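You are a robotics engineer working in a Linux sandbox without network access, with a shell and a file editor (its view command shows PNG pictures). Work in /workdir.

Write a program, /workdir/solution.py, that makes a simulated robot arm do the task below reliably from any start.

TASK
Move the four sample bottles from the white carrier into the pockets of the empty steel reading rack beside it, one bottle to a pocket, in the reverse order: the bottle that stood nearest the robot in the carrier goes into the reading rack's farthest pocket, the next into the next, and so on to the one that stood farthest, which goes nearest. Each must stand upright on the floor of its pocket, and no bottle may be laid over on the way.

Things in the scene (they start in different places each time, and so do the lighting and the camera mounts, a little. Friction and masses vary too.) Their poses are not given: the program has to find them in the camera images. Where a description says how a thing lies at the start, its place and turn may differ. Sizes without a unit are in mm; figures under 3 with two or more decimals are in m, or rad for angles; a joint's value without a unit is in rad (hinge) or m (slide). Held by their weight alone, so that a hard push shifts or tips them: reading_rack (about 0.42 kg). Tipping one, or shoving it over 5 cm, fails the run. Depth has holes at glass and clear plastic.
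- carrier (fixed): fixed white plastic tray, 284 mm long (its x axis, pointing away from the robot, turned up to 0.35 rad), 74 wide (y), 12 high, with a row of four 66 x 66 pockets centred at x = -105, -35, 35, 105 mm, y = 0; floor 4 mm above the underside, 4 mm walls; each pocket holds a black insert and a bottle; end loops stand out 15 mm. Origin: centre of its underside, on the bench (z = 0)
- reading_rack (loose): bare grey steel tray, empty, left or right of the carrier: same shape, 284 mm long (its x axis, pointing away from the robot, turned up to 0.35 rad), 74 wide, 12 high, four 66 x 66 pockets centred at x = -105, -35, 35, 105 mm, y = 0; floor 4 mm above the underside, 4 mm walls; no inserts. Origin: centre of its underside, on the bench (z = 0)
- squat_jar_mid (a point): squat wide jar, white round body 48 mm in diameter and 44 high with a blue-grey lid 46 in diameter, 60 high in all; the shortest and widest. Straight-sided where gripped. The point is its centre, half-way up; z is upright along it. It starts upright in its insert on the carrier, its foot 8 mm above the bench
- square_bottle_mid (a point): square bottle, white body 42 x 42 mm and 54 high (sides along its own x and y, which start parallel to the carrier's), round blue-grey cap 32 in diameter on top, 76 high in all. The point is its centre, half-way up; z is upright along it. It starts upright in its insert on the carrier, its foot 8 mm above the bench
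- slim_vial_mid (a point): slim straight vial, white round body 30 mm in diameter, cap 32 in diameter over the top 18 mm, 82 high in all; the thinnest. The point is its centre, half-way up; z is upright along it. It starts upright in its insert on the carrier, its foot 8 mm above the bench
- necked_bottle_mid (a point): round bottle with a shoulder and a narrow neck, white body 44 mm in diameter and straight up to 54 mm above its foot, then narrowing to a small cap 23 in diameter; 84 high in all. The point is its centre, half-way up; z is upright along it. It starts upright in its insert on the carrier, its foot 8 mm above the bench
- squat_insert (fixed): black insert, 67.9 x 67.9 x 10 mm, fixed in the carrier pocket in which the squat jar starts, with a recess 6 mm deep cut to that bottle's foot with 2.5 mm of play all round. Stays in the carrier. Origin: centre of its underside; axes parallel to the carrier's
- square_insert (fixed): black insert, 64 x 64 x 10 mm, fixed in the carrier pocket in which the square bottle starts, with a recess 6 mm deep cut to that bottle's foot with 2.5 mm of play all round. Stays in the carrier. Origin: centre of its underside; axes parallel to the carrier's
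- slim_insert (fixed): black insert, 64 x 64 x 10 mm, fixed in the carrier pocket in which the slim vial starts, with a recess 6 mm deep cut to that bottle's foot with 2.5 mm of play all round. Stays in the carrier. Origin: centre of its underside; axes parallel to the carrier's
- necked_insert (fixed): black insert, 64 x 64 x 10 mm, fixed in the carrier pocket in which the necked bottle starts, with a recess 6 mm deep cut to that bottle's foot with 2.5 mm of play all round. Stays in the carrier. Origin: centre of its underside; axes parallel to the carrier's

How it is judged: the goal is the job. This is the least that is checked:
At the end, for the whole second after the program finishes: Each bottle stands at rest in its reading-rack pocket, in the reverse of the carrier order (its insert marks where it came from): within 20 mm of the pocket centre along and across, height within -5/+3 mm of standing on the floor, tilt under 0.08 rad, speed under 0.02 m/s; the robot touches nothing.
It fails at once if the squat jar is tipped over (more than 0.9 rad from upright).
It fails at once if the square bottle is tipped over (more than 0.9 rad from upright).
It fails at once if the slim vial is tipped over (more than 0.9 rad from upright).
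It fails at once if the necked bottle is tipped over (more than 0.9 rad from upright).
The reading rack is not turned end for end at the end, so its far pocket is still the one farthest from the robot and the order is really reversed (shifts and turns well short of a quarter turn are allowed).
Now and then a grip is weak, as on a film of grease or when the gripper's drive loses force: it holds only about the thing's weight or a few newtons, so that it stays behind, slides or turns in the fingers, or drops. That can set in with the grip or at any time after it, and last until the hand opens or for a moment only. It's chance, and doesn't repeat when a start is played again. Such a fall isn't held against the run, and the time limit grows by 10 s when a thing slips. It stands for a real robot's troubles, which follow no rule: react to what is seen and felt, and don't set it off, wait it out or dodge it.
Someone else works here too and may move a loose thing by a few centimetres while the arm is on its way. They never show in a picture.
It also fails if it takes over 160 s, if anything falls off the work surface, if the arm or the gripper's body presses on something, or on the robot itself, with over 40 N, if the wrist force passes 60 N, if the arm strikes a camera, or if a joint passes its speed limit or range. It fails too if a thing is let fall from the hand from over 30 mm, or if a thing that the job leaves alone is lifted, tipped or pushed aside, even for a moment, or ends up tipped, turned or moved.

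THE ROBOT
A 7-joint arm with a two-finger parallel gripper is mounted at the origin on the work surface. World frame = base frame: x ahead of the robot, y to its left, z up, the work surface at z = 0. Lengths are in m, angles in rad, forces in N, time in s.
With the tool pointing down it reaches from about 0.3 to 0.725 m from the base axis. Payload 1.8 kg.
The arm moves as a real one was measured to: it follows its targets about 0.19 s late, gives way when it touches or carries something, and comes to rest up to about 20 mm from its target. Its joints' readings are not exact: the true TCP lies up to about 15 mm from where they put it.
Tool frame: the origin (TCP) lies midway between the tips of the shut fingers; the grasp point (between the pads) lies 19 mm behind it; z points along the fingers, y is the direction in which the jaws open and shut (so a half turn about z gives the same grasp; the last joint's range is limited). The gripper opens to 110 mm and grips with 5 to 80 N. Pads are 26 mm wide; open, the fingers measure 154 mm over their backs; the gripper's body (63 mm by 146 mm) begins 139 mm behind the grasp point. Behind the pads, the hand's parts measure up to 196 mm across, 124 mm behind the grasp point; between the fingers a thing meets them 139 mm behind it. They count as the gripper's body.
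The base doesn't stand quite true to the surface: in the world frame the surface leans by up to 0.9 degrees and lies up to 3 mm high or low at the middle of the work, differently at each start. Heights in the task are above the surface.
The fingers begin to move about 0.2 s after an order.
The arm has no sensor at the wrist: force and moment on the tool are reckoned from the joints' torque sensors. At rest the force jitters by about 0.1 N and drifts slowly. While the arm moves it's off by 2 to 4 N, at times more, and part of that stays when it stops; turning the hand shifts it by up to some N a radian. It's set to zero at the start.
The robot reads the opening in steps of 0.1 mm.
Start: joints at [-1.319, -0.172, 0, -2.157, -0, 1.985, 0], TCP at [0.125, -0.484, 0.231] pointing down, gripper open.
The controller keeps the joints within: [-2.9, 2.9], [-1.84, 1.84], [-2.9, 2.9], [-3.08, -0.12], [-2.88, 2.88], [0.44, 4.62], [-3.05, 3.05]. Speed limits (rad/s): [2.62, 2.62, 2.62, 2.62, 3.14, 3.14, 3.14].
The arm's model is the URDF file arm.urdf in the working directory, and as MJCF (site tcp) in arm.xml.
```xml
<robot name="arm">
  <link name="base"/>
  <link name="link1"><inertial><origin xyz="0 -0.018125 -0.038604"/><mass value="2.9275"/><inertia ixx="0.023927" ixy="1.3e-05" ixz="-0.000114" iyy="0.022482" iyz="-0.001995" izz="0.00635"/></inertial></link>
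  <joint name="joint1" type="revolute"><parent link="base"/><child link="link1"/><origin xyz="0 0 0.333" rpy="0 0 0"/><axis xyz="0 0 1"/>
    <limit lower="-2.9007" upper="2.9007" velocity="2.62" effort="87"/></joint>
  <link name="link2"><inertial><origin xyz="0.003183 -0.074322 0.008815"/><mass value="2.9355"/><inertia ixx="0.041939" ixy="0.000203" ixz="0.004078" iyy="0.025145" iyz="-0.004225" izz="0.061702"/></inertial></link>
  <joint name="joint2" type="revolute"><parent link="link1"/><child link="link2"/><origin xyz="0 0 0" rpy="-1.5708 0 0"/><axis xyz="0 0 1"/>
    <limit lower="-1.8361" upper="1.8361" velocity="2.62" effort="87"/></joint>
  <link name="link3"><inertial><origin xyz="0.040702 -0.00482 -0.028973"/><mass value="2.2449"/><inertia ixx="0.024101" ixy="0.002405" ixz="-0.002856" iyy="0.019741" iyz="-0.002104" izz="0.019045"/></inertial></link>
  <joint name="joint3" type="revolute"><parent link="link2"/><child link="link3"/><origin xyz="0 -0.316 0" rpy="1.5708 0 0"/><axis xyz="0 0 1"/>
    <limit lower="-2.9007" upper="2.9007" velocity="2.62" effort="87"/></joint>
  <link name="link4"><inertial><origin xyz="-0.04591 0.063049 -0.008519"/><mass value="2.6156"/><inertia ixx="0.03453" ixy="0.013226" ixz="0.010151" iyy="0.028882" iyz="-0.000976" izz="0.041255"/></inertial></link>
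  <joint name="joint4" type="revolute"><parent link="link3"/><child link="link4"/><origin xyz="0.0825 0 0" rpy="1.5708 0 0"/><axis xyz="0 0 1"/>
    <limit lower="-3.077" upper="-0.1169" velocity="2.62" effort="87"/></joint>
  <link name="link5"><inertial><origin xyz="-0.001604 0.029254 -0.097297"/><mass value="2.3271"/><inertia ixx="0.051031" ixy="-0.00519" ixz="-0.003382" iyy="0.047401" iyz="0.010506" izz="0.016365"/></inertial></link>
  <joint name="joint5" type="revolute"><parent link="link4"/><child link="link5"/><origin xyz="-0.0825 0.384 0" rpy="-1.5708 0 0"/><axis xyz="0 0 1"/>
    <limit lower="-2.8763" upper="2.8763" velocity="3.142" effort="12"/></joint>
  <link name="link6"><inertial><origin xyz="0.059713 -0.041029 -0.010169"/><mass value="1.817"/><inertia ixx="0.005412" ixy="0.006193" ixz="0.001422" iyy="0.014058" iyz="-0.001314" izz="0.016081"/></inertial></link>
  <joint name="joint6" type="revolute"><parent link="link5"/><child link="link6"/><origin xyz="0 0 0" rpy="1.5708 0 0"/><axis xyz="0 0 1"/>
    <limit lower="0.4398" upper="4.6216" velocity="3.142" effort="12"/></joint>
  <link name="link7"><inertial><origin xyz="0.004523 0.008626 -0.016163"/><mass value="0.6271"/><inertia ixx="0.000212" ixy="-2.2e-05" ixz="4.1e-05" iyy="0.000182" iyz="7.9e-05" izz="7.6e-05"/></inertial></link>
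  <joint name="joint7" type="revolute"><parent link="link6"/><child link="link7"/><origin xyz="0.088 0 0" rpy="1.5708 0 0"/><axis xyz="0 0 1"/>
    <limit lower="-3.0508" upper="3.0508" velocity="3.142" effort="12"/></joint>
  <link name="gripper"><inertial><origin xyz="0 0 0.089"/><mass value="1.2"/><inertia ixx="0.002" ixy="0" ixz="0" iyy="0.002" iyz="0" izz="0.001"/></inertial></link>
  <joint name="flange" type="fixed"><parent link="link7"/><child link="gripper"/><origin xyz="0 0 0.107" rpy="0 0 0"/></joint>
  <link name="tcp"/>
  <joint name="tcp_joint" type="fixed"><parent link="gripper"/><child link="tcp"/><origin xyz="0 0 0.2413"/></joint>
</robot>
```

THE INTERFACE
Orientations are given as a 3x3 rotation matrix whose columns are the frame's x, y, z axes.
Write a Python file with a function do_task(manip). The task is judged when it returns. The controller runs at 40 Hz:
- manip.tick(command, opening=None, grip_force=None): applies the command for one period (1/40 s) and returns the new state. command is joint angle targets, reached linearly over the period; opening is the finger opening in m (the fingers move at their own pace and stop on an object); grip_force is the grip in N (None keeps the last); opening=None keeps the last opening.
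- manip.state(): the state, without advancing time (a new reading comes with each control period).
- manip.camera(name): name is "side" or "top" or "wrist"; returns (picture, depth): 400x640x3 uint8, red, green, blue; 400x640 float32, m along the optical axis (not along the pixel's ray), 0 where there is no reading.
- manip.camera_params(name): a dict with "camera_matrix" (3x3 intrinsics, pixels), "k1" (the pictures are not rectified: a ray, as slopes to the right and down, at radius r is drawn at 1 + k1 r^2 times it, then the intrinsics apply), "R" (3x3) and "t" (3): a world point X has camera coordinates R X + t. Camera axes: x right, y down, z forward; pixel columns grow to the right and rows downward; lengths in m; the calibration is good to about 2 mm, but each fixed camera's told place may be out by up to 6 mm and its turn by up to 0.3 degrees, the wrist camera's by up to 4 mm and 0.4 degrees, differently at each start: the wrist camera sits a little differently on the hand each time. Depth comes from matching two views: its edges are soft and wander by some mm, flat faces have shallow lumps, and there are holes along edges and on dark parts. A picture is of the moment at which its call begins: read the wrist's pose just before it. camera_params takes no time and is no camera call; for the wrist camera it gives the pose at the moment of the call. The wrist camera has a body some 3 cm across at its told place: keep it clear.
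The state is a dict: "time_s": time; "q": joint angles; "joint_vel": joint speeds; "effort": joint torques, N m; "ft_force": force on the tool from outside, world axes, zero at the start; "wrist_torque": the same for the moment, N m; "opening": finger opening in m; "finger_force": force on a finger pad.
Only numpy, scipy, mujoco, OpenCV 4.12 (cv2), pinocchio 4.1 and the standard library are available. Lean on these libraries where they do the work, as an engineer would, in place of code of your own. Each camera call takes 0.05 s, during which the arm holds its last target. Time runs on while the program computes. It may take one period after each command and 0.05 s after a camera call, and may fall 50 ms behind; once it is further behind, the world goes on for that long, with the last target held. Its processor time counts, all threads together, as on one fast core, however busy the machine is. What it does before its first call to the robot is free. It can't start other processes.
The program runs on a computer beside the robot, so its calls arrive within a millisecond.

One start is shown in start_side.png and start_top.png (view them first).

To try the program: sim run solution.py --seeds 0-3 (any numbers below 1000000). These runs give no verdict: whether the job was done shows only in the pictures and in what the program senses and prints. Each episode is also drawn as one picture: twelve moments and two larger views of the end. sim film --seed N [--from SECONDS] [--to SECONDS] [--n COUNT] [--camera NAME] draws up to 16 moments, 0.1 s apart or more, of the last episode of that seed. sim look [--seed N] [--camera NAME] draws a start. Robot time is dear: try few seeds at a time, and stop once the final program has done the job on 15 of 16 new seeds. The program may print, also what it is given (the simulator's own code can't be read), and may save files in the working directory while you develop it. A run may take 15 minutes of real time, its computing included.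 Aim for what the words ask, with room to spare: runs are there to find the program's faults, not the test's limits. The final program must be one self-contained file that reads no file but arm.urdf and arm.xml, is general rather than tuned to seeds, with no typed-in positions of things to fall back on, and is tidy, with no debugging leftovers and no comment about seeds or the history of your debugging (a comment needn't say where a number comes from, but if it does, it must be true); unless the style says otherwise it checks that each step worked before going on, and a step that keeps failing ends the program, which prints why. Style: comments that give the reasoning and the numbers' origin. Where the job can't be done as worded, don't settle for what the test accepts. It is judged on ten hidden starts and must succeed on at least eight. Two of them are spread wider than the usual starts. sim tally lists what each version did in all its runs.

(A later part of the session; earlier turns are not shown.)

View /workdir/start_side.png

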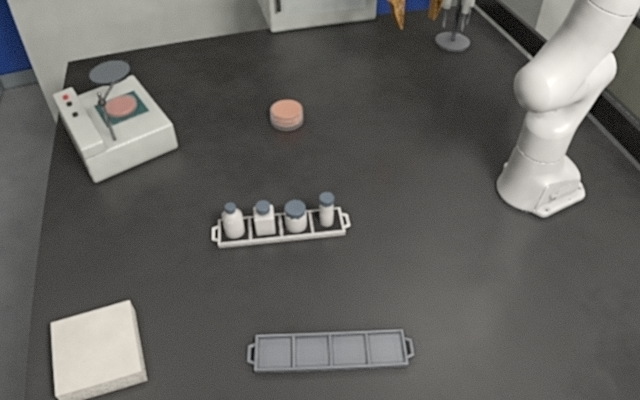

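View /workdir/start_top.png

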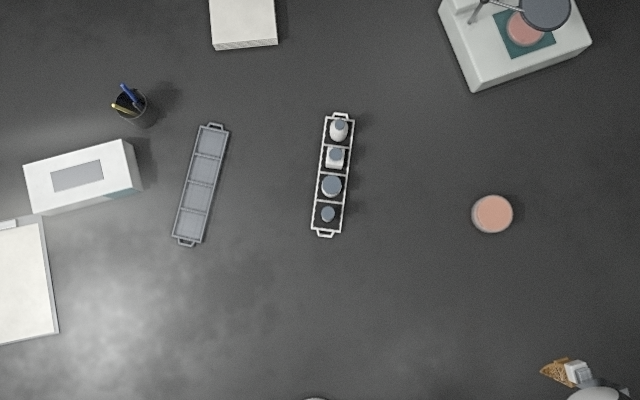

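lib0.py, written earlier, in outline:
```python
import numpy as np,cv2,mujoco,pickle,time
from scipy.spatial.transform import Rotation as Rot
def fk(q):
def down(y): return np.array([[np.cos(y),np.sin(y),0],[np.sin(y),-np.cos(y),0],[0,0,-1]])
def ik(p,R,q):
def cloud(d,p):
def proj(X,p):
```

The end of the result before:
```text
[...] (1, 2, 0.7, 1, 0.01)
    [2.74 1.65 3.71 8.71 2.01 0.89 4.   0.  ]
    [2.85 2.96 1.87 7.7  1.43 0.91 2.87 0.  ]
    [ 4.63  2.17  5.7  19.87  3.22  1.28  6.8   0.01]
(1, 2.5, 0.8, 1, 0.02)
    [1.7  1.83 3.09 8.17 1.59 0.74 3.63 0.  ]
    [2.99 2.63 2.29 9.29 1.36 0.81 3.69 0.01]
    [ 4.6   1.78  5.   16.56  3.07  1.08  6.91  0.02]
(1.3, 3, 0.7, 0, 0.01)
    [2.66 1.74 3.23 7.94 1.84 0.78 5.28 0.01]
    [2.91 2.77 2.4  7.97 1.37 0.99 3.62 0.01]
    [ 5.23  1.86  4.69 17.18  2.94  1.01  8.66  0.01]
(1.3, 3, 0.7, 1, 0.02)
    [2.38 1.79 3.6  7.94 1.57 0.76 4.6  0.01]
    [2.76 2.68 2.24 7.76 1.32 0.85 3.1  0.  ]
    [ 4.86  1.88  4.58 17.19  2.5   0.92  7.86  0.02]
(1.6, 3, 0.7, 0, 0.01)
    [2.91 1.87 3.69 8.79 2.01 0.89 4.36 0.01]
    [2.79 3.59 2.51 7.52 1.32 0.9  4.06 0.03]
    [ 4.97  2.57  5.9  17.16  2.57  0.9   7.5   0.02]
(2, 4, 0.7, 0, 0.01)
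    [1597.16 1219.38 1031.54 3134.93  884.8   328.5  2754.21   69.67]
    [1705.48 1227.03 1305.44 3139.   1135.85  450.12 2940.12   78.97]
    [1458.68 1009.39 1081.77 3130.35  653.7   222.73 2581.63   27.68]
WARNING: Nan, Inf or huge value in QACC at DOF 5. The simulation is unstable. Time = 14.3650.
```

```bash
cd /workdir; cat > v4.py <<'E'
from lib0 import *
import glob
ims=[]
for f in sorted(glob.glob('d/s0_*')):
    o=pickle.load(open(f,'rb'));i,d,p=o['wrist'];t,R=fk(o['s']['q']);X=(cloud(d,p)-t)@R*1e3
    hsv=cv2.cvtColor(i,cv2.COLOR_RGB2HSV);m=(hsv[...,1]>60)&(hsv[...,0]<30)&(hsv[...,0]>5);m[:150]=0
    m=cv2.morphologyEx(m.astype('u1'),cv2.MORPH_OPEN,np.ones((2,2)))>0
    me=(cv2.erode(m.astype('u1'),np.ones((7,7)))>0)&(d>0)
    P=X[me];r=[]
    for s in (1,-1):
        Q=P[P[:,1]*s>0];a=Q[(Q[:,2]>-70)&(abs(Q[:,0])<7)];b=Q[(Q[:,2]>-90)&(Q[:,1]*s>62)&(Q[:,0]>5)]
        r+=[np.median(a[:,1]),np.percentile(b[:,0],75),np.percentile(Q[:,2],99.8)]
    print(np.array(r))
    im=np.zeros((560,600,3),'u1')
    for x,y,z in X[(d>0)&(X[...,2]<10)&(X[...,2]>-130)&(X[...,1]>30)]:
        cv2.circle(im,(int((y-30)*4),int(-z*4+40)),0,(255,255,255));cv2.circle(im,(int(400+x*4),int(-z*4+40)),0,(0,255,255))
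    cv2.line(im,(0,40),(600,40),(0,0,255));cv2.line(im,(100,0),(100,600),(0,0,255));cv2.line(im,(452,0),(452,600),(0,0,255));cv2.line(im,(348,0),(348,600),(0,0,255))
    c=cv2.resize(np.hstack([i[195:275,200:270],i[195:275,410:490]])[...,::-1],None,fx=4,fy=4,interpolation=0)
    ims.append(np.vstack([im,c]))
cv2.imwrite('m.png',np.hstack(ims[:3]))
E
python3 v4.py
```

View /workdir/m.png

```text
[ 53.1851  11.1891 -13.0892 -57.102   10.9917  -5.3502]
[ 55.9682  12.5538  -8.3419 -54.7466  12.4988  -7.6525]
[ 56.9226   9.3251  -6.7098 -54.0211   9.6015  -8.3566]
[ 56.6543  15.4394  -8.4966 -53.6521  15.8432  -9.7721]
[ 55.5566  14.1018  -8.615  -54.2543  13.3977 -10.9591]
```

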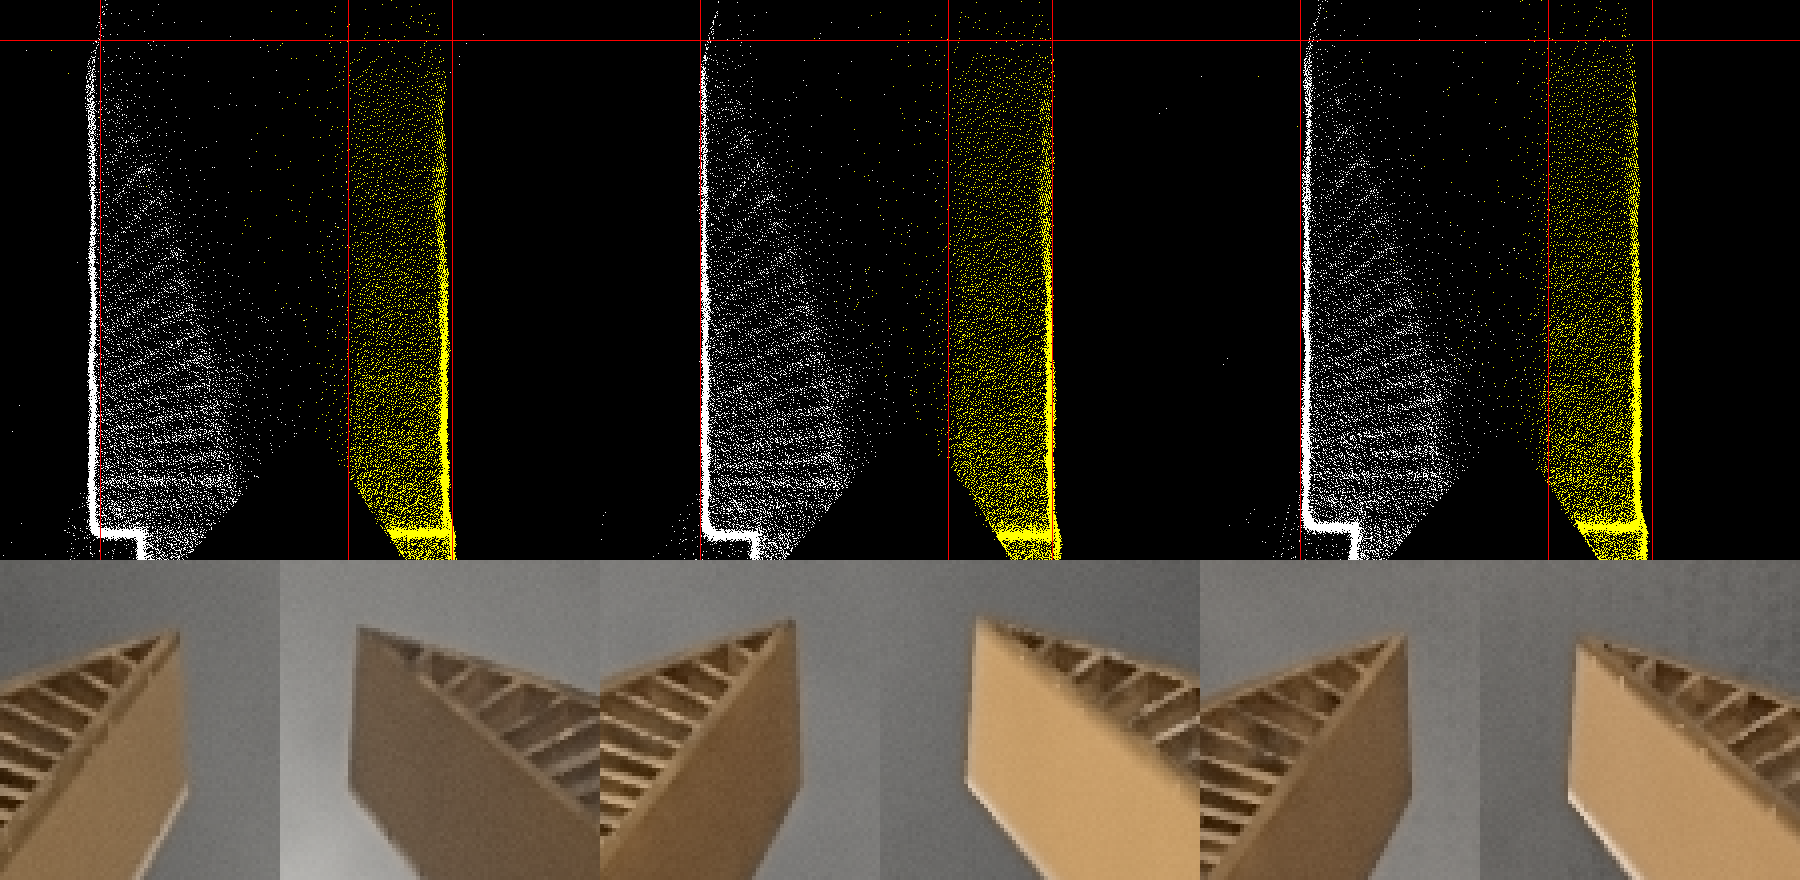

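```bash
cd /workdir; cat > solution.py <<'E'
"""Move four bottles from the carrier to the reading rack, in reverse order.

The top camera finds the two trays roughly. Everything that needs millimetres is then measured
with the wrist camera at the spot where it is needed, so the arm's own position error cancels.
Bottles travel low, out of the side of one tray and in at the side of the other: one that slips
lands on its foot while still between the fingers, and is set down and gripped afresh.

Units are m, rad, N and s. "Height" always means height above the bench.
"""
from dataclasses import dataclass

import cv2
import mujoco
import numpy as np
from scipy.interpolate import CubicSpline
from scipy.optimize import linear_sum_assignment
from scipy.spatial.transform import Rotation

cv2.setNumThreads(1)  # processor time counts for all threads together

# Sizes from the task description.
POCKET_X = (-0.105, -0.035, 0.035, 0.105)
WALL_Y = 0.035          # centre line of a side wall: 74 mm tray, 4 mm walls
WALL_TOP = 0.012
RACK_FLOOR = 0.004
INSERT_FLOOR = 0.008
PAD_HALF_WIDTH = 0.013
KINDS = (               # name, height, width where gripped, cap diameter
    ("squat jar", 0.060, 0.048, 0.046),
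    ("square bottle", 0.076, 0.042, 0.032),
    ("slim vial", 0.082, 0.030, 0.032),
    ("necked bottle", 0.084, 0.044, 0.023),
)

# Choices.
SURVEY_HEIGHT = 0.20    # fingertips; from here the wrist camera sees a whole tray
HOVER_HEIGHT = 0.12     # fingertips; the tallest bottle reaches 92 mm
GRIP_HEIGHT = 0.018     # tips above the foot: pads on the straight part, tips 10 mm over the walls
CARRY_HEIGHT = 0.024    # foot; 10 mm over the inserts, and no fall can reach the 30 mm limit
HIGH_CARRY = 0.110      # foot; over the other bottles, for when there is no low way through
PASSING_GAP = 0.072     # half the widest bottle (24) + finger (22) + a neighbour (24) + 2 mm
SIDE_STEP = 0.090       # how far beside a row the bottle travels
JAW_MARGIN = 0.036      # extra opening on the way down, 18 mm on each side
GRIP_FORCE = 25.0       # ample for a small bottle, and well inside the gripper's range
SLIP_LIMIT = 0.004      # travel of the cap in the hand that counts as a slip
TRIES = 5               # per bottle

HAND_DOWN = np.diag([1.0, -1.0, -1.0])  # tool axes in a tray's axes: jaws open across the row


class StepFailed(Exception):
    """A step did not work; the message says why."""


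@dataclass
class Frame:
    """A pose: origin and rotation matrix."""
    p: np.ndarray
    R: np.ndarray

    def at(self, x, y, z):
        return self.p + self.R @ (x, y, z)

    def local(self, points):
        return (points - self.p) @ self.R

    @property
    def yaw(self):
        return np.arctan2(self.R[1, 0], self.R[0, 0])


@dataclass
class Bottle:
    name: str
    height: float
    width: float
    cap: float
    pocket_x: float     # its pocket in the rack
    spot: Frame         # the bench under it, turned as the hand should be to grip it
    floor: float        # height of what it stands on


# ---------------------------------------------------------------------------------- motion

class Arm:
    """Straight-line moves, with an outer loop around the arm's soft joint controller.

    Left alone, the arm stops 5 to 10 mm from its target. A logged run is well explained by
    springs and dampers at the joints and at the flange, dry friction and a delay; the constants
    below are rounded from that fit (joint 5 hardly moved and borrows its neighbour's friction).
    Each tick works out the torque that the path needs and offsets the target to produce it.
    """
    JOINT_K = np.array([24, 18, 30, 15, 21, 15, 6.0])
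    JOINT_D = np.array([3.0, 4.4, 3.7, 3.7, 2.2, 1.5, 0.7])
    FLANGE_K = np.repeat([360, 19.0], 3)
    FLANGE_D = np.repeat([40, 2.7], 3)
    FRICTION = np.array([0.56, 1.0, 0.5, 0.62, 0.55, 0.55, 0.5])
    LEAD = 0.075            # covers the delay
    KP, KI = 0.9, 2.5       # the fitted model turns unstable at about KP = 2
    MAX_INTEGRAL = np.array([5, 7, 5, 6, 2, 2, 1.5])  # N m; bounds the push against an obstacle
    DT = 1 / 40
    USED = [0, 1, 3, 4, 5, 6]  # joint 3 stays at zero, which keeps the elbow up

    def __init__(self, manip):
        self.manip = manip
        self.model = mujoco.MjModel.from_xml_path("arm.xml")
        self.data = mujoco.MjData(self.model)
        self.state = manip.state()
        self.q_ref = np.array(self.state["q"])
        self.integral = np.zeros(7)
        self.opening = self.state["opening"]

    def fk(self, q):
        self.data.qpos[:] = q
        mujoco.mj_kinematics(self.model, self.data)
        mujoco.mj_comPos(self.model, self.data)
        return Frame(self.data.site_xpos[0].copy(), self.data.site_xmat[0].reshape(3, 3).copy())

    def ik(self, goal, q):
        q, jac = q.copy(), np.zeros((6, 7))
        q[2] = 0.0
        low, high = self.model.jnt_range.T
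        for _ in range(30):
            now = self.fk(q)
            error = np.r_[goal.p - now.p, Rotation.from_matrix(goal.R @ now.R.T).as_rotvec()]
            if np.linalg.norm(error) < 1e-5 and np.all((q > low + 0.05) & (q < high - 0.05)):
                return q
            mujoco.mj_jacSite(self.model, self.data, jac[:3], jac[3:], 0)
            step = np.linalg.lstsq(jac[:, self.USED], error, rcond=None)[0]
            q[self.USED] += step * 0.3 / max(0.3, np.abs(step).max())
        raise StepFailed(f"{goal.p.round(3)} is out of reach")

    @property
    def tool(self):
        """Where the joint readings put the tool."""
        return self.fk(self.manip.state()["q"])

    @property
    def target(self):
        return self.fk(self.q_ref)

    def tick(self, path=None):
        """One control period along path(time) -> joint angles, or holding still."""
        self.state = self.manip.state()
        now = self.state["time_s"]
        if path is None:
            before = ahead = after = self.q_ref
        else:
            self.q_ref = path(now)
            before, ahead, after = (path(now + self.LEAD + k * self.DT) for k in (-1, 0, 1))
        speed = (after - before) / (2 * self.DT)
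        error = self.q_ref - self.state["q"]

        self.fk(ahead)
        jac, inertial = np.zeros((6, 7)), np.zeros(7)
        mujoco.mj_forward(self.model, self.data)
        mujoco.mj_jacBody(self.model, self.data, jac[:3], jac[3:], self.model.body("gripper").id)
        mujoco.mj_mulM(self.model, self.data, inertial, (after - 2 * ahead + before) / self.DT**2)
        stiffness = np.diag(self.JOINT_K) + jac.T @ (self.FLANGE_K[:, None] * jac)
        damping = np.diag(self.JOINT_D) + jac.T @ (self.FLANGE_D[:, None] * jac)

        self.integral = np.clip(self.integral + self.KI * self.DT * stiffness @ error,
                                -self.MAX_INTEGRAL, self.MAX_INTEGRAL)
        # Only 80 % of the friction is offset, since too much would make the joints hunt.
        friction = 0.8 * self.FRICTION * np.clip(speed / 0.01 + error / 0.02, -1, 1)
        torque = self.integral + damping @ speed + inertial + friction
        command = ahead + self.KP * error + np.linalg.solve(stiffness, torque)
        self.state = self.manip.tick(command, self.opening, GRIP_FORCE)

    def wait(self, seconds):
        for _ in range(round(seconds / self.DT)):
            self.tick()

    def settle(self):
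        """Give the tool up to 0.6 s to come to rest within 1.5 mm of its target."""
        for _ in range(24):
            self.tick()
            if (np.linalg.norm(self.tool.p - self.target.p) < 0.0015
                    and np.abs(self.state["joint_vel"]).max() < 0.02):
                return

    def move(self, p, R, speed, max_force=20.0, stop=None):
        """Move the tool in a straight line, at the given peak speed.

        Returns False if it stopped early, because stop() said so or because the force changed
        by more than max_force (the reading alone shifts by up to 10 N over a long move).
        """
        start = self.target
        turn = Rotation.from_matrix(R @ start.R.T).as_rotvec()
        knots, joints = np.linspace(0, 1, 9), [self.q_ref]
        for s in knots[1:]:
            pose = Frame(start.p + s * (p - start.p), Rotation.from_rotvec(s * turn).as_matrix() @ start.R)
            joints.append(self.ik(pose, joints[-1]))
        spline = CubicSpline(knots, joints)
        # A minimum-jerk profile peaks at 1.875 times its mean speed and at an acceleration of
        # 5.8 length / duration^2. Keep that to 1 m/s^2, and the joints to 1.2 rad/s.
        length = np.linalg.norm(p - start.p)
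        duration = max(0.35, 1.875 * length / speed, np.sqrt(5.8 * length),
                       1.875 * np.abs(spline(knots, 1)).max() / 1.2)
        self.state = self.manip.state()
        begin, force = self.state["time_s"] + self.LEAD, self.state["ft_force"]

        def path(time):
            s = np.clip((time - begin) / duration, 0, 1)
            return spline(s**3 * (10 - 15 * s + 6 * s * s))

        while self.state["time_s"] < begin + duration:
            self.tick(path)
            if np.linalg.norm(self.state["ft_force"] - force) > max_force or (stop and stop()):
                self.stay()
                return False
        self.q_ref = joints[-1]
        return True

    def go(self, p, R, speed, max_force=20.0):
        """A move during which nothing should be touched."""
        if not self.move(p, R, speed, max_force):
            raise StepFailed("the hand ran into something")

    def stay(self):
        """Make the present pose the target, so that the arm stops pushing."""
        self.q_ref = np.array(self.manip.state()["q"])

    def jaws(self, opening):
        """Work the fingers at 60 mm/s: at their own pace they would slap the bottle."""
        start = self.state["opening"]
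        for value in np.linspace(start, opening, int(abs(opening - start) / 0.06 / self.DT) + 2):
            self.opening = value
            self.tick()
        self.wait(0.35)  # the fingers answer 0.2 s late


# ---------------------------------------------------------------------------------- vision

class Camera:
    def __init__(self, arm, name):
        self.arm, self.name = arm, name
        params = arm.manip.camera_params(name)
        self.K, self.k1 = np.array(params["camera_matrix"]), params["k1"]
        pixels = np.mgrid[:400, :640][::-1].transpose(1, 2, 0).reshape(-1, 1, 2).astype(np.float32)
        slopes = cv2.undistortPoints(pixels, self.K, np.array([self.k1, 0, 0, 0])).reshape(400, 640, 2)
        self.rays = np.dstack([slopes, np.ones((400, 640), np.float32)])
        self.mount_error = np.zeros(3)  # in tool axes; wrist camera only

    def look(self):
        tool, params = self.arm.tool, self.arm.manip.camera_params(self.name)
        R = np.array(params["R"]).T
        pose = Frame(-R @ params["t"] - tool.R @ self.mount_error, R)
        return View(self, pose, tool, *self.arm.manip.camera(self.name))

    def calibrate_on_fingers(self):
        """Remove the sideways part of the wrist camera's mounting error (up to 4 mm).

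        The open fingers' inner faces must lie evenly about y = 0, and their front faces at
        half a pad's width. The fingers are the only orange thing this near the camera.
        """
        view = self.look()
        orange = (view.rgb[..., 0] > 1.25 * view.rgb[..., 2]).astype(np.uint8)
        x, y, z = view.tool.local(view.points[cv2.erode(orange, np.ones((5, 5))) > 0]).T
        near_tip = (z > -0.08) & (z < -0.01)
        inner = [y[near_tip & (np.abs(x) < 0.007) & (side * y > 0)] for side in (1, -1)]
        front = x[near_tip & (x > 0.005) & (np.abs(y) > self.arm.state["opening"] / 2 + 0.007)]
        if min(len(front), *map(len, inner)) < 50:
            raise StepFailed("the wrist camera does not see the fingers")
        # The ribs behind the front face only ever read low, hence the upper quartile.
        self.mount_error = np.array([np.percentile(front, 75) - PAD_HALF_WIDTH,
                                     (np.median(inner[0]) + np.median(inner[1])) / 2, 0.0])


def fit_plane(points):
    """Centre and upward unit normal of the best plane."""
    centre = points.mean(axis=0, dtype=float)
    normal = np.linalg.eigh(np.cov(points.T))[1][:, 0]
    return centre, normal * np.sign(normal[2])


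def ridges(image, cell):
    """Band-pass that brings out lines about as wide as a 4 mm wall."""
    return cv2.GaussianBlur(image, (0, 0), 0.0014 / cell) - cv2.GaussianBlur(image, (0, 0), 0.004 / cell)


def tray_template(cell):
    """A tray's wall tops and end loops seen from above; x runs along the columns."""
    x, y = np.meshgrid(*(np.arange(-n, n + 1) * cell for n in (round(0.17 / cell), round(0.052 / cell))))
    x, y = np.abs(x), np.abs(y)

    def line(distance):
        return np.exp(-(distance / 0.0025) ** 2)

    parts = [line(y - WALL_Y) * (x < 0.142), line(x - 0.155) * (y < 0.018)]
    parts += [line(x - wall) * (y < 0.037) for wall in (0, 0.07, 0.14)]
    return ridges(np.max(parts, axis=0).astype(np.float32), cell)


class View:
    """One picture, with its points in the arm's frame and the bench plane fitted to them."""

    def __init__(self, camera, pose, tool, rgb, depth):
        self.camera, self.pose, self.tool, self.rgb = camera, pose, tool, rgb
        depth = np.where(depth > 0, depth, np.float32(np.nan))
        self.points = cv2.transform(camera.rays * depth[..., None], np.c_[pose.R, pose.p])
        # The bench is most of what lies near z = 0; trimming sheds the trays and the rest.
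        sample = self.points[::6, ::6].reshape(-1, 3)
        sample = sample[np.abs(sample[:, 2]) < 0.045]
        if len(sample) < 300:
            raise StepFailed(f"the {camera.name} camera does not see the bench")
        inliers = sample
        for _ in range(7):
            self.origin, self.up = fit_plane(inliers)
            distance = np.abs(self.height(sample))
            inliers = sample[distance < 2.5 * np.median(distance)]

    def height(self, points):
        return (points - self.origin) @ self.up

    def bench(self, p, yaw):
        """The frame on the bench under p."""
        across = np.cross(self.up, (np.cos(yaw), np.sin(yaw), 0))
        across /= np.linalg.norm(across)
        return Frame(p - self.height(p) * self.up, np.column_stack([np.cross(across, self.up), across, self.up]))

    def pixels(self, points):
        local = self.pose.local(points)
        slopes = local[..., :2] / local[..., 2:]
        slopes *= 1 + self.camera.k1 * np.minimum((slopes**2).sum(axis=-1, keepdims=True), 1.5)
        return (slopes * np.diag(self.camera.K)[:2] + self.camera.K[:2, 2]).astype(np.float32)

    def find_tray(self, guess, reach, turn, by_depth=False, other_than=None):
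        """Match the tray's outline within +-reach (along, across) and +-turn of a guess.

        Wall tops are brighter than their surroundings; close up they also stand out in depth,
        which shadows cannot fool. Returns the tray's frame and the correlation.
        """
        cell = 0.00125 if by_depth else 0.002
        guess = self.bench(guess.p, guess.yaw)
        template = tray_template(cell)
        half = np.array(template.shape[::-1]) // 2 + np.round(np.array(reach) / cell).astype(int)
        n = int(np.hypot(*half)) + 1
        grid = np.dstack([*np.meshgrid(*[np.arange(-n, n + 1) * cell] * 2), np.full((2 * n + 1,) * 2, WALL_TOP)])
        grid = grid @ guess.R.T + guess.p
        where = self.pixels(grid)

        height = self.height(self.points).astype(np.float32)
        # Single missing pixels are filled in; bottles, the arm and larger holes are masked out.
        height = np.nan_to_num(height, nan=1.0)
        height = np.where(height == 1.0, cv2.medianBlur(height, 3), height)
        seen = cv2.remap((height < 0.022).astype(np.float32), where, None, cv2.INTER_NEAREST)
        if other_than is not None:
            seen *= np.any(np.abs(other_than.local(grid)[..., :2]) > (0.165, 0.05), axis=-1)
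        if by_depth:
            image, contrast = np.minimum(height, 0.022), 0.003
            seen = cv2.erode(seen, np.ones((11, 11)))
        else:
            image, contrast = np.log(cv2.cvtColor(self.rgb, cv2.COLOR_RGB2GRAY) + np.float32(10)), 0.04
        image = ridges(cv2.remap(image, where, None, cv2.INTER_LINEAR, borderMode=cv2.BORDER_REPLICATE), cell)
        image = np.tanh(image / contrast) * seen  # saturated, so that one glaring edge cannot win

        best = (-1.0,)
        energy = template**2
        for angle in np.arange(-round(turn / 0.02), round(turn / 0.02) + 1) * 0.02:
            rotation = Rotation.from_euler("z", angle).as_matrix()[:2, :2]
            warp = np.c_[rotation, n - rotation @ half]
            turned, mask = (cv2.warpAffine(a, warp, tuple(2 * half + 1), flags=cv2.INTER_LINEAR | cv2.WARP_INVERSE_MAP)
                            for a in (image, seen))
            # Correlation over the visible part; the added terms keep a sliver from scoring well.
            product, image_energy, seen_energy = (
                cv2.matchTemplate(a, b, cv2.TM_CCORR)
                for a, b in ((turned, template), (turned**2, np.ones_like(template)), (mask, energy)))
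            score = product / np.sqrt((image_energy + 10) * (seen_energy + 0.05 * energy.sum()))
            _, peak, _, place = cv2.minMaxLoc(score)
            if peak > best[0]:
                best = (peak, angle, rotation @ (np.array(place) - np.array(score.shape[::-1]) // 2) * cell)
        peak, angle, shift = best
        return self.bench(guess.at(*shift, 0), guess.yaw + angle), peak

    def find_cap(self, spot, radius=0.032):
        """The highest flat blue-grey face over a spot: (centre, normal, diameter), or None."""
        points = self.points[self.rgb[..., 2] > 1.04 * self.rgb[..., 0]]
        local = spot.local(points)
        height = self.height(points)
        # Between 45 mm (under the lowest cap) and the hand's own body.
        keep = ((np.hypot(local[:, 0], local[:, 1]) < radius) & (height > 0.045)
                & (height < self.height(self.tool.p) + 0.09))
        points, height = points[keep], height[keep]
        area = (self.pose.local(points)[:, 2] / self.camera.K[0, 0]) ** 2
        # Stray edge pixels are few: step down until a 4 mm slab holds 40 % of the smallest cap.
        for level in np.arange(height.max(initial=0), 0.045, -0.001):
            face = np.abs(height - level) < 0.002
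            if area[face].sum() > 0.4 * np.pi * 0.0115**2:
                break
        else:
            return None
        for _ in range(4):
            centre, normal = fit_plane(points[face])
            face = np.abs((points - centre) @ normal) < 0.0015
        return points[face].mean(axis=0, dtype=float), normal, 2 * np.sqrt(area[face].sum() / np.pi)


# ---------------------------------------------------------------------------------- the job

class Job:
    MIN_MATCH = 0.35  # trays correlate at over 0.5 with their outline, clutter at under 0.3

    def __init__(self, manip):
        self.arm = Arm(manip)
        self.top, self.side, self.wrist = (Camera(self.arm, name) for name in ("top", "side", "wrist"))
        self.carrier = self.rack = None
        self.side_offset = np.zeros(3)  # the rack as the arm finds it, less the side camera's answer
        self.clutter = np.zeros((0, 3))
        self.bottles = []
        self.cap_in_hand = None         # in tool axes, as it was when gripped
        self.last_check = 0.0

    def say(self, text):
        print(f"{self.arm.state['time_s']:6.1f} s  {text}")

    def run(self):
        self.wrist.calibrate_on_fingers()
        self.find_trays()
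        self.survey_rack()
        self.survey_carrier()
        # The rack is filled from its near end, so that the wrist camera, which looks past the
        # hand on the far side, always has empty pockets to go by.
        todo = sorted(self.bottles, key=lambda bottle: bottle.pocket_x)
        for _ in range(3):
            for bottle in todo:
                self.transfer(bottle)
            view = self.survey_rack()
            todo = [bottle for bottle in self.bottles if not self.is_home(bottle, view)]
            if not todo:
                self.say("all four bottles stand in the rack, in reverse order")
                return
        raise StepFailed(f"the {todo[0].name} does not stay in its pocket")

    # ---- finding things

    def find_trays(self):
        """Search all the arm can reach for two trays; the one with tall things in it is the carrier."""
        view = self.top.look()
        middle = Frame(np.array([0.52, 0.0, 0.0]), np.eye(3))
        first, first_score = view.find_tray(middle, (0.3, 0.5), 0.6)
        second, second_score = view.find_tray(middle, (0.3, 0.5), 0.6, other_than=first)
        if min(first_score, second_score) < self.MIN_MATCH:
            raise StepFailed("the top camera does not show two trays")
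        tall = view.points[view.height(view.points) > 0.025]

        def within(tray):
            return np.all(np.abs(tray.local(tall)[:, :2]) < (0.16, 0.055), axis=1)

        self.rack, self.carrier = sorted((first, second), key=lambda tray: within(tray).sum())
        self.clutter = tall[~within(self.carrier) & (view.height(tall) < 0.2)]

    def look_down_on(self, tray):
        # 20 mm beyond the middle, because the camera is tilted back towards the robot.
        self.arm.go(tray.at(0.02, 0, SURVEY_HEIGHT), tray.R @ HAND_DOWN, 0.5)
        self.arm.settle()
        return self.wrist.look()

    def survey_rack(self):
        view = self.look_down_on(self.rack)
        self.rack, score = view.find_tray(self.rack, (0.08, 0.08), 0.3, by_depth=True)
        if score < self.MIN_MATCH:
            raise StepFailed("the wrist camera does not find the rack")
        from_side, score = self.side.look().find_tray(self.rack, (0.03, 0.03), 0.06)
        if score > self.MIN_MATCH:
            self.side_offset = self.rack.p - from_side.p
        return view

    def survey_carrier(self):
        """Tell the bottles apart by height and cap size, and give each its pocket."""
        view = self.look_down_on(self.carrier)
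        self.carrier, score = view.find_tray(self.carrier, (0.035, 0.035), 0.08)
        caps = [view.find_cap(Frame(self.carrier.at(x, 0, 0), self.carrier.R)) for x in POCKET_X]
        if score < self.MIN_MATCH or any(cap is None for cap in caps):
            raise StepFailed("the wrist camera does not find the carrier with four bottles in it")
        misfit = [[(view.height(centre) - INSERT_FLOOR - height) ** 2 + 0.25 * (diameter - cap) ** 2
                   for _, height, _, cap in KINDS] for centre, _, diameter in caps]
        for place, kind in zip(*linear_sum_assignment(misfit)):
            self.bottles.append(Bottle(*KINDS[kind], pocket_x=-POCKET_X[place], floor=INSERT_FLOOR,
                                       spot=view.bench(caps[place][0], self.carrier.yaw)))
        self.say("carrier, near to far: " + ", ".join(bottle.name for bottle in self.bottles))

    def follow_rack(self):
        """Catch up with the rack if someone has moved it.

        Low down, the wrist camera sees too little of the rack to tell one pocket from the next.
        The side camera looks in under the hand and sees its ends.
        """
        guess = Frame(self.rack.p - self.side_offset, self.rack.R)
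        found, score = self.side.look().find_tray(guess, (0.08, 0.08), 0.3)
        shift = (found.p - guess.p) * (1, 1, 0)
        turn = found.yaw - guess.yaw
        if score > self.MIN_MATCH and (np.linalg.norm(shift) > 0.015 or abs(turn) > 0.07):
            self.say("the rack has been moved")
            old = self.rack
            self.rack = Frame(old.p + shift, Rotation.from_euler("z", turn).as_matrix() @ old.R)
            for bottle in self.bottles:
                if bottle.floor == RACK_FLOOR:
                    bottle.spot = Frame(self.rack.at(*old.local(bottle.spot.p)), self.rack.R)

    def measure_rack(self):
        """Place the rack exactly, relative to the hand as it stands now."""
        self.follow_rack()
        view = self.wrist.look()
        found, score = view.find_tray(self.rack, (0.025, 0.025), 0.06, by_depth=True)
        if score < self.MIN_MATCH:
            raise StepFailed("the wrist camera has lost the rack")
        self.rack = found
        return view

    def pocket(self, bottle):
        return Frame(self.rack.at(bottle.pocket_x, 0, 0), self.rack.R)

    def is_home(self, bottle, view):
        """Is the cap where it is when the bottle stands flat on its pocket's floor?

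        A foot on a wall would raise it by some mm and swing it sideways; the widest bottle has
        9 mm of room to each wall.
        """
        cap = view.find_cap(self.pocket(bottle))
        if cap is None:
            return False
        bottle.spot = view.bench(cap[0], self.rack.yaw)
        offset = self.pocket(bottle).local(cap[0])
        return (np.abs(offset[:2]).max() < 0.013 and cap[1] @ view.up > np.cos(0.12)
                and abs(view.height(cap[0]) - bottle.height - RACK_FLOOR) < 0.003)

    # ---- handling a bottle

    def transfer(self, bottle):
        for _ in range(TRIES):
            try:
                self.grip(bottle)
                self.carry(bottle)
                self.set_down(bottle)
                if bottle.floor == RACK_FLOOR:
                    self.rise(bottle)
                    if self.is_home(bottle, self.measure_rack()):
                        self.say(f"the {bottle.name} is in its pocket")
                        return
                    raise StepFailed("it does not stand properly in its pocket")
            except StepFailed as failure:
                self.say(f"{bottle.name}: {failure}")
                if self.cap_in_hand is not None:
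                    self.set_down(bottle)
                self.arm.jaws(bottle.width + JAW_MARGIN)
                self.rise(bottle)
        raise StepFailed(f"the {bottle.name} could not be moved in {TRIES} tries")

    def rise(self, bottle):
        """Take the open hand straight up, clear of the bottles."""
        target = self.arm.target
        x, y, z = bottle.spot.local(target.p)
        if z < HOVER_HEIGHT - 0.01:
            self.arm.go(bottle.spot.at(x, y, HOVER_HEIGHT), target.R, 0.2)

    def sight(self, bottle, radius=0.032):
        """Update where a standing bottle is; returns the hand pose that grips it."""
        self.arm.settle()
        view = self.wrist.look()
        cap = view.find_cap(bottle.spot, radius)
        if cap is None or not -0.004 < view.height(cap[0]) - bottle.height < 0.02:
            raise StepFailed("it is not standing where it should be")
        bottle.spot = view.bench(cap[0], bottle.spot.yaw)
        return bottle.spot.at(0, 0, view.height(cap[0]) - bottle.height + GRIP_HEIGHT), bottle.spot.R @ HAND_DOWN

    def grip(self, bottle):
        arm = self.arm
        self.follow_rack()
        if np.linalg.norm((arm.target.p - bottle.spot.p)[:2]) > 0.01:
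            self.rise(bottle)
            arm.opening = bottle.width + JAW_MARGIN
            arm.go(bottle.spot.at(0, 0, HOVER_HEIGHT), bottle.spot.R @ HAND_DOWN, 0.4)
        p, R = self.sight(bottle)
        if np.linalg.norm(bottle.spot.local(arm.target.p)[:2]) > 0.005:
            arm.go(bottle.spot.at(0, 0, bottle.spot.local(arm.target.p)[2]), R, 0.1)
        arm.go(p, R, 0.15, max_force=10.0)
        # The recess has 2.5 mm of play, so centre the jaws to better than that.
        for _ in range(3):
            p, R = self.sight(bottle)
            miss = p - arm.tool.p
            if np.all(np.abs(miss @ R) < (0.0025, 0.0015, 0.003)):
                break
            arm.go(p, R, 0.05, max_force=10.0)
        arm.jaws(bottle.width - 0.012)
        if abs(arm.state["opening"] - bottle.width) > 0.006:
            raise StepFailed(f"the fingers closed to {arm.state['opening'] * 1000:.0f} mm")
        arm.opening = 0.0
        arm.wait(0.2)
        if arm.state["finger_force"] < GRIP_FORCE / 2:
            raise StepFailed("the grip is weak")
        held = self.held_cap()
        if held is None:
            raise StepFailed("its cap is not seen between the fingers")
        self.cap_in_hand = held[1].tool.local(held[0][0])

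    def held_cap(self):
        view = self.wrist.look()
        cap = view.find_cap(view.tool, 0.04)
        return None if cap is None else (cap, view)

    def slipping(self):
        """Feel the grip at every tick, and look at the cap about six times a second."""
        state = self.arm.state
        if state["finger_force"] < GRIP_FORCE / 2:
            return True
        if state["time_s"] - self.last_check < 0.16:
            return False
        self.last_check = state["time_s"]
        held = self.held_cap()
        return held is None or np.linalg.norm(held[1].tool.local(held[0][0]) - self.cap_in_hand) > SLIP_LIMIT

    def bring(self, bottle, spot, height, speed):
        """Move the held bottle's foot to a height over a spot, watching for slip."""
        R = spot.R @ HAND_DOWN
        foot = self.cap_in_hand + (0, 0, bottle.height)
        if not self.arm.move(spot.at(0, 0, height) - R @ foot, R, speed, 12.0, self.slipping):
            self.take_refuge(bottle)
            raise StepFailed("it slipped or caught on something")

    def beside(self, tray, other, x):
        """The spot beside a tray's pocket, on the side towards the other tray."""
        across = tray.local(other.p)[1]
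        return Frame(tray.at(x, np.sign(across) * SIDE_STEP, 0), tray.R)

    def is_clear(self, bottle, spots):
        """Is there room for bottle and fingers all along a low route?"""
        route = np.vstack([np.linspace(a.p, b.p, 20) for a, b in zip(spots, spots[1:])])[:, None, :2]
        others = np.array([other.spot.p[:2] for other in self.bottles if other is not bottle])
        # Clutter is given by its surface, and a few stray depth points do not make an obstacle.
        crowded = np.linalg.norm(route - self.clutter[:, :2], axis=-1) < PASSING_GAP - 0.024
        return np.linalg.norm(route - others, axis=-1).min() > PASSING_GAP and crowded.any(axis=0).sum() < 15

    def carry(self, bottle):
        """From where the bottle stands to just over its pocket."""
        height = CARRY_HEIGHT
        route = []
        if bottle.floor == INSERT_FLOOR:
            route.append(self.beside(self.carrier, self.rack, self.carrier.local(bottle.spot.p)[0]))
        if bottle.floor != RACK_FLOOR:
            route.append(self.beside(self.rack, self.carrier, bottle.pocket_x))
        if len(route) == 2 and not self.is_clear(bottle, route):
            self.say("no low way through: going over the top")
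            height = HIGH_CARRY
        self.bring(bottle, bottle.spot, height, 0.06)
        for spot in route:
            self.bring(bottle, spot, height, 0.16)
        # Look, step and look again, until the foot hangs within 2.5 mm of the pocket's centre.
        for _ in range(6):
            self.arm.settle()
            view = self.measure_rack()
            pocket = self.pocket(bottle)
            x, y, z = pocket.local(view.tool.at(*(self.cap_in_hand + (0, 0, bottle.height))))
            if np.hypot(x, y) < 0.0025 and z < CARRY_HEIGHT + 0.01:
                bottle.spot, bottle.floor = pocket, RACK_FLOOR
                return
            if abs(x) > 0.012 and abs(y) > 0.02:  # line up first, or it would graze a neighbour
                self.bring(bottle, self.beside(self.rack, self.carrier, bottle.pocket_x), height, 0.12)
            else:
                self.bring(bottle, pocket, CARRY_HEIGHT if np.hypot(x, y) < 0.008 else height, 0.12)
        self.take_refuge(bottle)
        raise StepFailed("it could not be lined up with its pocket")

    def take_refuge(self, bottle):
        """Bring a slipping bottle over the nearest flat place, without ever going up a step."""
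        arm = self.arm
        arm.wait(0.2)
        view = self.wrist.look()
        here = view.tool.p
        in_carrier, in_rack = self.carrier.local(here), self.rack.local(here)
        clear = WALL_Y + 0.035  # half the square bottle's diagonal, half a wall and 3 mm
        if np.linalg.norm(bottle.spot.local(here)[:2]) < 0.005:
            return  # it has not left its place
        if abs(in_rack[1]) < WALL_Y:
            spot, bottle.floor = self.pocket(bottle).p, RACK_FLOOR
        elif abs(in_rack[1]) < clear:
            spot, bottle.floor = self.rack.at(in_rack[0], np.sign(in_rack[1]) * clear, 0), 0.0
        elif abs(in_carrier[1]) < clear:
            side = np.sign(self.carrier.local(self.rack.p)[1])
            spot, bottle.floor = self.carrier.at(in_carrier[0], side * clear, 0), 0.0
        else:
            spot, bottle.floor = here, 0.0
        bottle.spot = view.bench(spot, view.tool.yaw)
        arm.move(bottle.spot.at(0, 0, view.height(here)), arm.target.R, 0.06, 12.0)

    def set_down(self, bottle):
        """Lower the bottle until it rests on its floor, then let go."""
        arm = self.arm
        held = self.held_cap()
        if held is not None:
            (cap, normal, _), view = held
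            gap = view.height(cap) - bottle.height - bottle.floor
            # Aim 3 mm too low; the force stops the move. (A weak grip just slides along the bottle.)
            arm.move(arm.target.p - max(gap + 0.003, 0) * view.up, arm.target.R, 0.04, max_force=4.0)
            arm.wait(0.15)
            arm.stay()
        self.cap_in_hand = None
        arm.jaws(bottle.width + 0.02)


def do_task(manip):
    job = Job(manip)
    try:
        job.run()
    except StepFailed as failure:
        job.say(f"giving up: {failure}")
E
cat > dbg_tail.py <<'E'

# ---- debug wrapper
import pickle as _pk, time as _tm
np.set_printoptions(precision=4,suppress=True,linewidth=170)
_LOG={'ticks':[],'views':[],'caps':[]}
_ft=View.find_tray
def _find_tray(self,guess,reach,turn,by_depth=False,other_than=None):
    t=_tm.process_time();f,s=_ft(self,guess,reach,turn,by_depth,other_than)
    _LOG.setdefault('trays',[]).append((self.camera.name,by_depth,s))
    if VERB: print(f"   {self.camera.arm.state['time_s']:.1f} tray {self.camera.name} s={s:.2f} p={f.p} yaw={f.yaw:.3f} d={(f.p-guess.p)*1e3} cpu={_tm.process_time()-t:.2f}")
    return f,s
View.find_tray=_find_tray
_fc=View.find_cap
def _find_cap(self,spot,*a):
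    c=_fc(self,spot,*a)
    _LOG['caps'].append((self.camera.arm.state['time_s'],None if c is None else (self.tool.local(c[0]),self.height(c[0]),c[1]@self.tool.R,c[2]),self.up@self.tool.R))
    if VERB and spot is not self.tool: print(f"   {self.camera.arm.state['time_s']:.1f} cap",None if c is None else (spot.local(c[0])*1e3,round(self.height(c[0])*1e3,1),round(float(np.arccos(c[1]@self.up)),3),round(c[2]*1e3,1)))
    return c
View.find_cap=_find_cap
_lk=Camera.look
def _look(self):
    v=_lk(self);_LOG['views'].append((self.arm.state['time_s'],self.name,cv2.imencode('.jpg',v.rgb[...,::-1])[1] if SAVE else None));return v
Camera.look=_look
_tk=Arm.tick
def _tick(self,path=None):
    _tk(self,path);_LOG['ticks'].append((self.q_ref.copy(),self.state,self.opening))
Arm.tick=_tick
_do=do_task
def do_task(manip):
    try:_do(manip)
    finally:
        T=_LOG.get('trays',[])
        print('min scores',{k:round(min(s for n,b,s in T if (n,b)==k),2) for k in {(n,b) for n,b,_ in T}})
        _pk.dump(_LOG,open(f'd/r_{_tm.time_ns()}.pkl','wb'))
E
cat > mk.sh <<'E'
(cat solution.py; echo "VERB=$1;SAVE=True"; cat dbg_tail.py; [ -n "$2" ] && cat $2) > dbg.py; true
E
sh mk.sh 1; time sim run dbg.py --seeds 1
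```

```text
seed 1: ran (82.95 s, 3.48 s of it while the program computed)
  peaks (forces smoothed over 0.04 s; joint_speed as a share of its limit): {'wrist_N': 5.05, 'joint_speed': 0.37}
  printed:
       0.0 tray top s=0.71 p=[ 0.5742 -0.081  -0.0033] yaw=0.320 d=[ 54.2108 -81.0384  -3.2619] cpu=0.76
       0.0 tray top s=0.65 p=[ 0.5807  0.2769 -0.0021] yaw=-0.060 d=[ 60.6714 276.8668  -2.1008] cpu=0.68
       7.4 tray wrist s=0.72 p=[0.6052 0.2691 0.0027] yaw=-0.060 d=[24.5149 -7.7377  4.8179] cpu=0.26
       7.4 tray side s=0.60 p=[ 0.587   0.2682 -0.0016] yaw=-0.060 d=[-18.1514  -0.9239  -4.3385] cpu=0.03
       9.9 tray wrist s=0.63 p=[ 0.5934 -0.0959  0.0032] yaw=0.300 d=[ 19.2314 -14.8749   6.4983] cpu=0.03
       9.9 cap (array([ 3.4694, -1.9566, 83.8   ]), np.float64(83.8), 0.039, np.float64(25.0))
       9.9 cap (array([ 3.4628, -1.0253, 67.802 ]), np.float64(67.8), 0.007, np.float64(38.2))
       9.9 cap (array([ 2.7963, -0.355 , 91.7809]), np.float64(91.8), 0.045, np.float64(18.6))
       9.9 cap (array([ 0.9244,  1.2002, 89.7287]), np.float64(89.7), 0.015, np.float64(24.9))
       9.9 s  carrier, near to far: square bottle, squat jar, necked bottle, slim vial
       9.9 tray side s=0.59 p=[ 0.587   0.2682 -0.0017] yaw=-0.060 d=[-0.0012 -0.0001 -0.0815] cpu=0.14
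       11.2 cap (array([ 0.8354,  1.6385, 88.0894]), np.float64(89.6), 0.006, np.float64(27.5))
       12.5 cap (array([-1.0086,  2.3473, 89.516 ]), np.float64(89.7), 0.006, np.float64(27.9))
       13.6 cap (array([-0.1245, -0.2386, 89.7124]), np.float64(89.8), 0.009, np.float64(27.7))
      17.7 s  slim vial: it slipped or caught on something
       21.0 tray side s=0.59 p=[ 0.587   0.2682 -0.0016] yaw=-0.060 d=[-0.     -0.     -0.0004] cpu=0.13
       21.3 cap (array([-0.4957, -1.2912, 81.7337]), np.float64(81.6), 0.005, np.float64(27.7))
       22.8 cap (array([-1.988 ,  1.9191, 81.5465]), np.float64(81.7), 0.005, np.float64(27.8))
       28.0 tray side s=0.59 p=[ 0.587   0.2682 -0.0017] yaw=-0.060 d=[-0.0016 -0.0002 -0.1067] cpu=0.14
       28.0 tray wrist s=0.82 p=[0.6015 0.2706 0.0052] yaw=-0.060 d=[-3.6987  1.4671  2.446 ] cpu=0.05
       29.7 tray side s=0.58 p=[ 0.5872  0.2674 -0.0017] yaw=-0.060 d=[ 3.836  -2.241  -2.5024] cpu=0.13
       29.7 tray wrist s=0.85 p=[0.6003 0.2719 0.0049] yaw=-0.060 d=[-1.1693  1.3243 -0.2824] cpu=0.05
       32.8 tray side s=0.61 p=[ 0.5879  0.2666 -0.0016] yaw=-0.060 d=[ 5.7164 -4.3572 -2.1793] cpu=0.14
       32.8 tray wrist s=0.77 p=[0.6041 0.2717 0.0052] yaw=-0.060 d=[ 3.739  -0.2271  0.3562] cpu=0.05
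       32.8 cap (array([ 2.0478,  0.7755, 85.6567]), np.float64(85.7), 0.004, np.float64(27.9))
      32.8 s  the slim vial is in its pocket
       32.8 tray side s=0.61 p=[ 0.5876  0.2667 -0.0017] yaw=-0.060 d=[ 1.7161 -4.1167 -2.5535] cpu=0.15
       35.0 cap (array([-1.1857,  2.0866, 91.228 ]), np.float64(91.9), 0.012, np.float64(20.0))
       36.4 cap (array([-1.1774,  2.0887, 91.6675]), np.float64(91.9), 0.014, np.float64(20.2))
       37.5 cap (array([ 0.1303,  0.2254, 91.9789]), np.float64(91.9), 0.013, np.float64(20.2))
       43.5 tray side s=0.59 p=[ 0.5876  0.2667 -0.0017] yaw=-0.060 d=[ 1.7169 -4.1169 -2.5847] cpu=0.12
       43.5 tray wrist s=0.83 p=[0.6014 0.2681 0.0036] yaw=-0.060 d=[-2.7009 -3.5921 -1.6643] cpu=0.04
       45.8 tray side s=0.54 p=[ 0.5872  0.2669 -0.0019] yaw=-0.060 d=[ 3.9766 -0.2436 -1.1181] cpu=0.15
       45.8 tray wrist s=0.84 p=[0.6015 0.2706 0.0035] yaw=-0.060 d=[ 0.1521  2.4958 -0.1022] cpu=0.05
       48.8 tray side s=0.57 p=[ 0.5872  0.2674 -0.0017] yaw=-0.061 d=[ 3.8605 -2.2395 -0.8009] cpu=0.14
       48.8 tray wrist s=0.80 p=[0.604  0.2704 0.0037] yaw=-0.060 d=[ 2.4928 -0.1515  0.2196] cpu=0.04
       48.8 cap (array([-0.5455, -2.252 , 87.7302]), np.float64(87.7), 0.017, np.float64(19.3))
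      48.8 s  the necked bottle is in its pocket
       48.8 tray side s=0.59 p=[ 0.5877  0.2674 -0.0017] yaw=-0.061 d=[ 1.8605 -2.1189 -1.0243] cpu=0.14
       51.0 cap (array([-2.117 ,  1.2294, 68.1158]), np.float64(67.7), 0.003, np.float64(40.6))
       52.4 cap (array([-0.4799,  2.4683, 67.4812]), np.float64(67.8), 0.002, np.float64(40.9))
       52.9 cap (array([-0.0767,  0.2126, 67.7434]), np.float64(67.8), 0.002, np.float64(41.1))
       58.8 tray side s=0.58 p=[ 0.5877  0.2674 -0.0017] yaw=-0.061 d=[ 1.8606 -2.119  -1.0135] cpu=0.13
       58.8 tray wrist s=0.78 p=[0.6014 0.2694 0.0018] yaw=-0.080 d=[-2.567  -1.0479 -1.9013] cpu=0.05
       60.5 tray side s=0.50 p=[ 0.5873  0.2682 -0.002 ] yaw=-0.061 d=[ 4.0021 -0.2406  0.589 ] cpu=0.14
       60.5 tray wrist s=0.79 p=[0.6002 0.2695 0.0019] yaw=-0.061 d=[-1.2493  0.0754  0.1087] cpu=0.05
       63.5 tray side s=0.55 p=[ 0.588   0.2682 -0.0018] yaw=-0.061 d=[ 5.9989 -0.3617  0.6275] cpu=0.14
       63.5 tray wrist s=0.77 p=[0.6027 0.2693 0.0021] yaw=-0.061 d=[ 2.4934 -0.1513  0.1651] cpu=0.05
       63.5 cap (array([ 1.3149, -0.284 , 63.7046]), np.float64(63.7), 0.003, np.float64(40.2))
      63.5 s  the squat jar is in its pocket
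       63.5 tray side s=0.54 p=[ 0.5885  0.2682 -0.0017] yaw=-0.061 d=[ 4.0023 -0.2414  0.6244] cpu=0.13
       66.2 cap (array([-2.4554,  0.9213, 85.2589]), np.float64(83.8), 0.013, np.float64(28.2))
       67.6 cap (array([-0.8903,  2.5677, 83.4019]), np.float64(83.8), 0.004, np.float64(28.1))
       68.2 cap (array([ 0.0971,  0.1585, 83.8783]), np.float64(83.8), 0.008, np.float64(28.1))
       75.2 tray side s=0.53 p=[ 0.5885  0.2682 -0.0017] yaw=-0.061 d=[ 4.0012 -0.2412  0.5513] cpu=0.13
       75.2 tray wrist s=0.75 p=[0.6013 0.2669 0.0001] yaw=-0.061 d=[-1.3727 -2.4263 -1.9386] cpu=0.05
       77.0 tray side s=0.53 p=[ 0.5873  0.2677 -0.0018] yaw=-0.061 d=[4.1495 1.7589 2.372 ] cpu=0.13
       77.0 tray wrist s=0.74 p=[0.6016 0.2706 0.0003] yaw=-0.081 d=[0.2984 3.738  0.2242] cpu=0.05
       80.0 tray side s=0.57 p=[ 0.5874  0.2675 -0.002 ] yaw=-0.061 d=[ 3.9017 -2.2343  2.0148] cpu=0.14
       80.0 tray wrist s=0.75 p=[0.604  0.2692 0.0004] yaw=-0.081 d=[ 2.3913 -1.447   0.0222] cpu=0.04
       80.0 cap (array([ 0.1046,  0.7649, 79.7714]), np.float64(79.8), 0.002, np.float64(28.1))
      80.0 s  the square bottle is in its pocket
       81.2 tray wrist s=0.72 p=[0.6052 0.2691 0.0026] yaw=-0.061 d=[ 1.2167 -0.0762  2.2114] cpu=0.29
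       81.2 tray side s=0.53 p=[ 0.5891  0.2681 -0.0018] yaw=-0.061 d=[-16.159   -1.0357  -4.4053] cpu=0.03
       81.2 cap (array([-0.3449, -0.7807, 79.8611]), np.float64(79.9), 0.009, np.float64(26.7))
       81.2 cap (array([ 1.3697, -0.4731, 63.7745]), np.float64(63.8), 0.009, np.float64(39.0))
       81.2 cap (array([ 1.4399, -1.7172, 87.6911]), np.float64(87.7), 0.056, np.float64(16.3))
       81.2 cap (array([ 4.8463,  1.1075, 85.5856]), np.float64(85.6), 0.003, np.float64(25.8))
      81.2 s  all four bottles stand in the rack, in reverse order
    min scores {('top', False): 0.65, ('side', False): 0.5, ('wrist', False): 0.63, ('wrist', True): 0.72}
seed 1 drawn, picture: /workdir/pics/film_7_1.png
1 run

real	2m21.944s
user	0m0.032s
sys	0m0.016s
```

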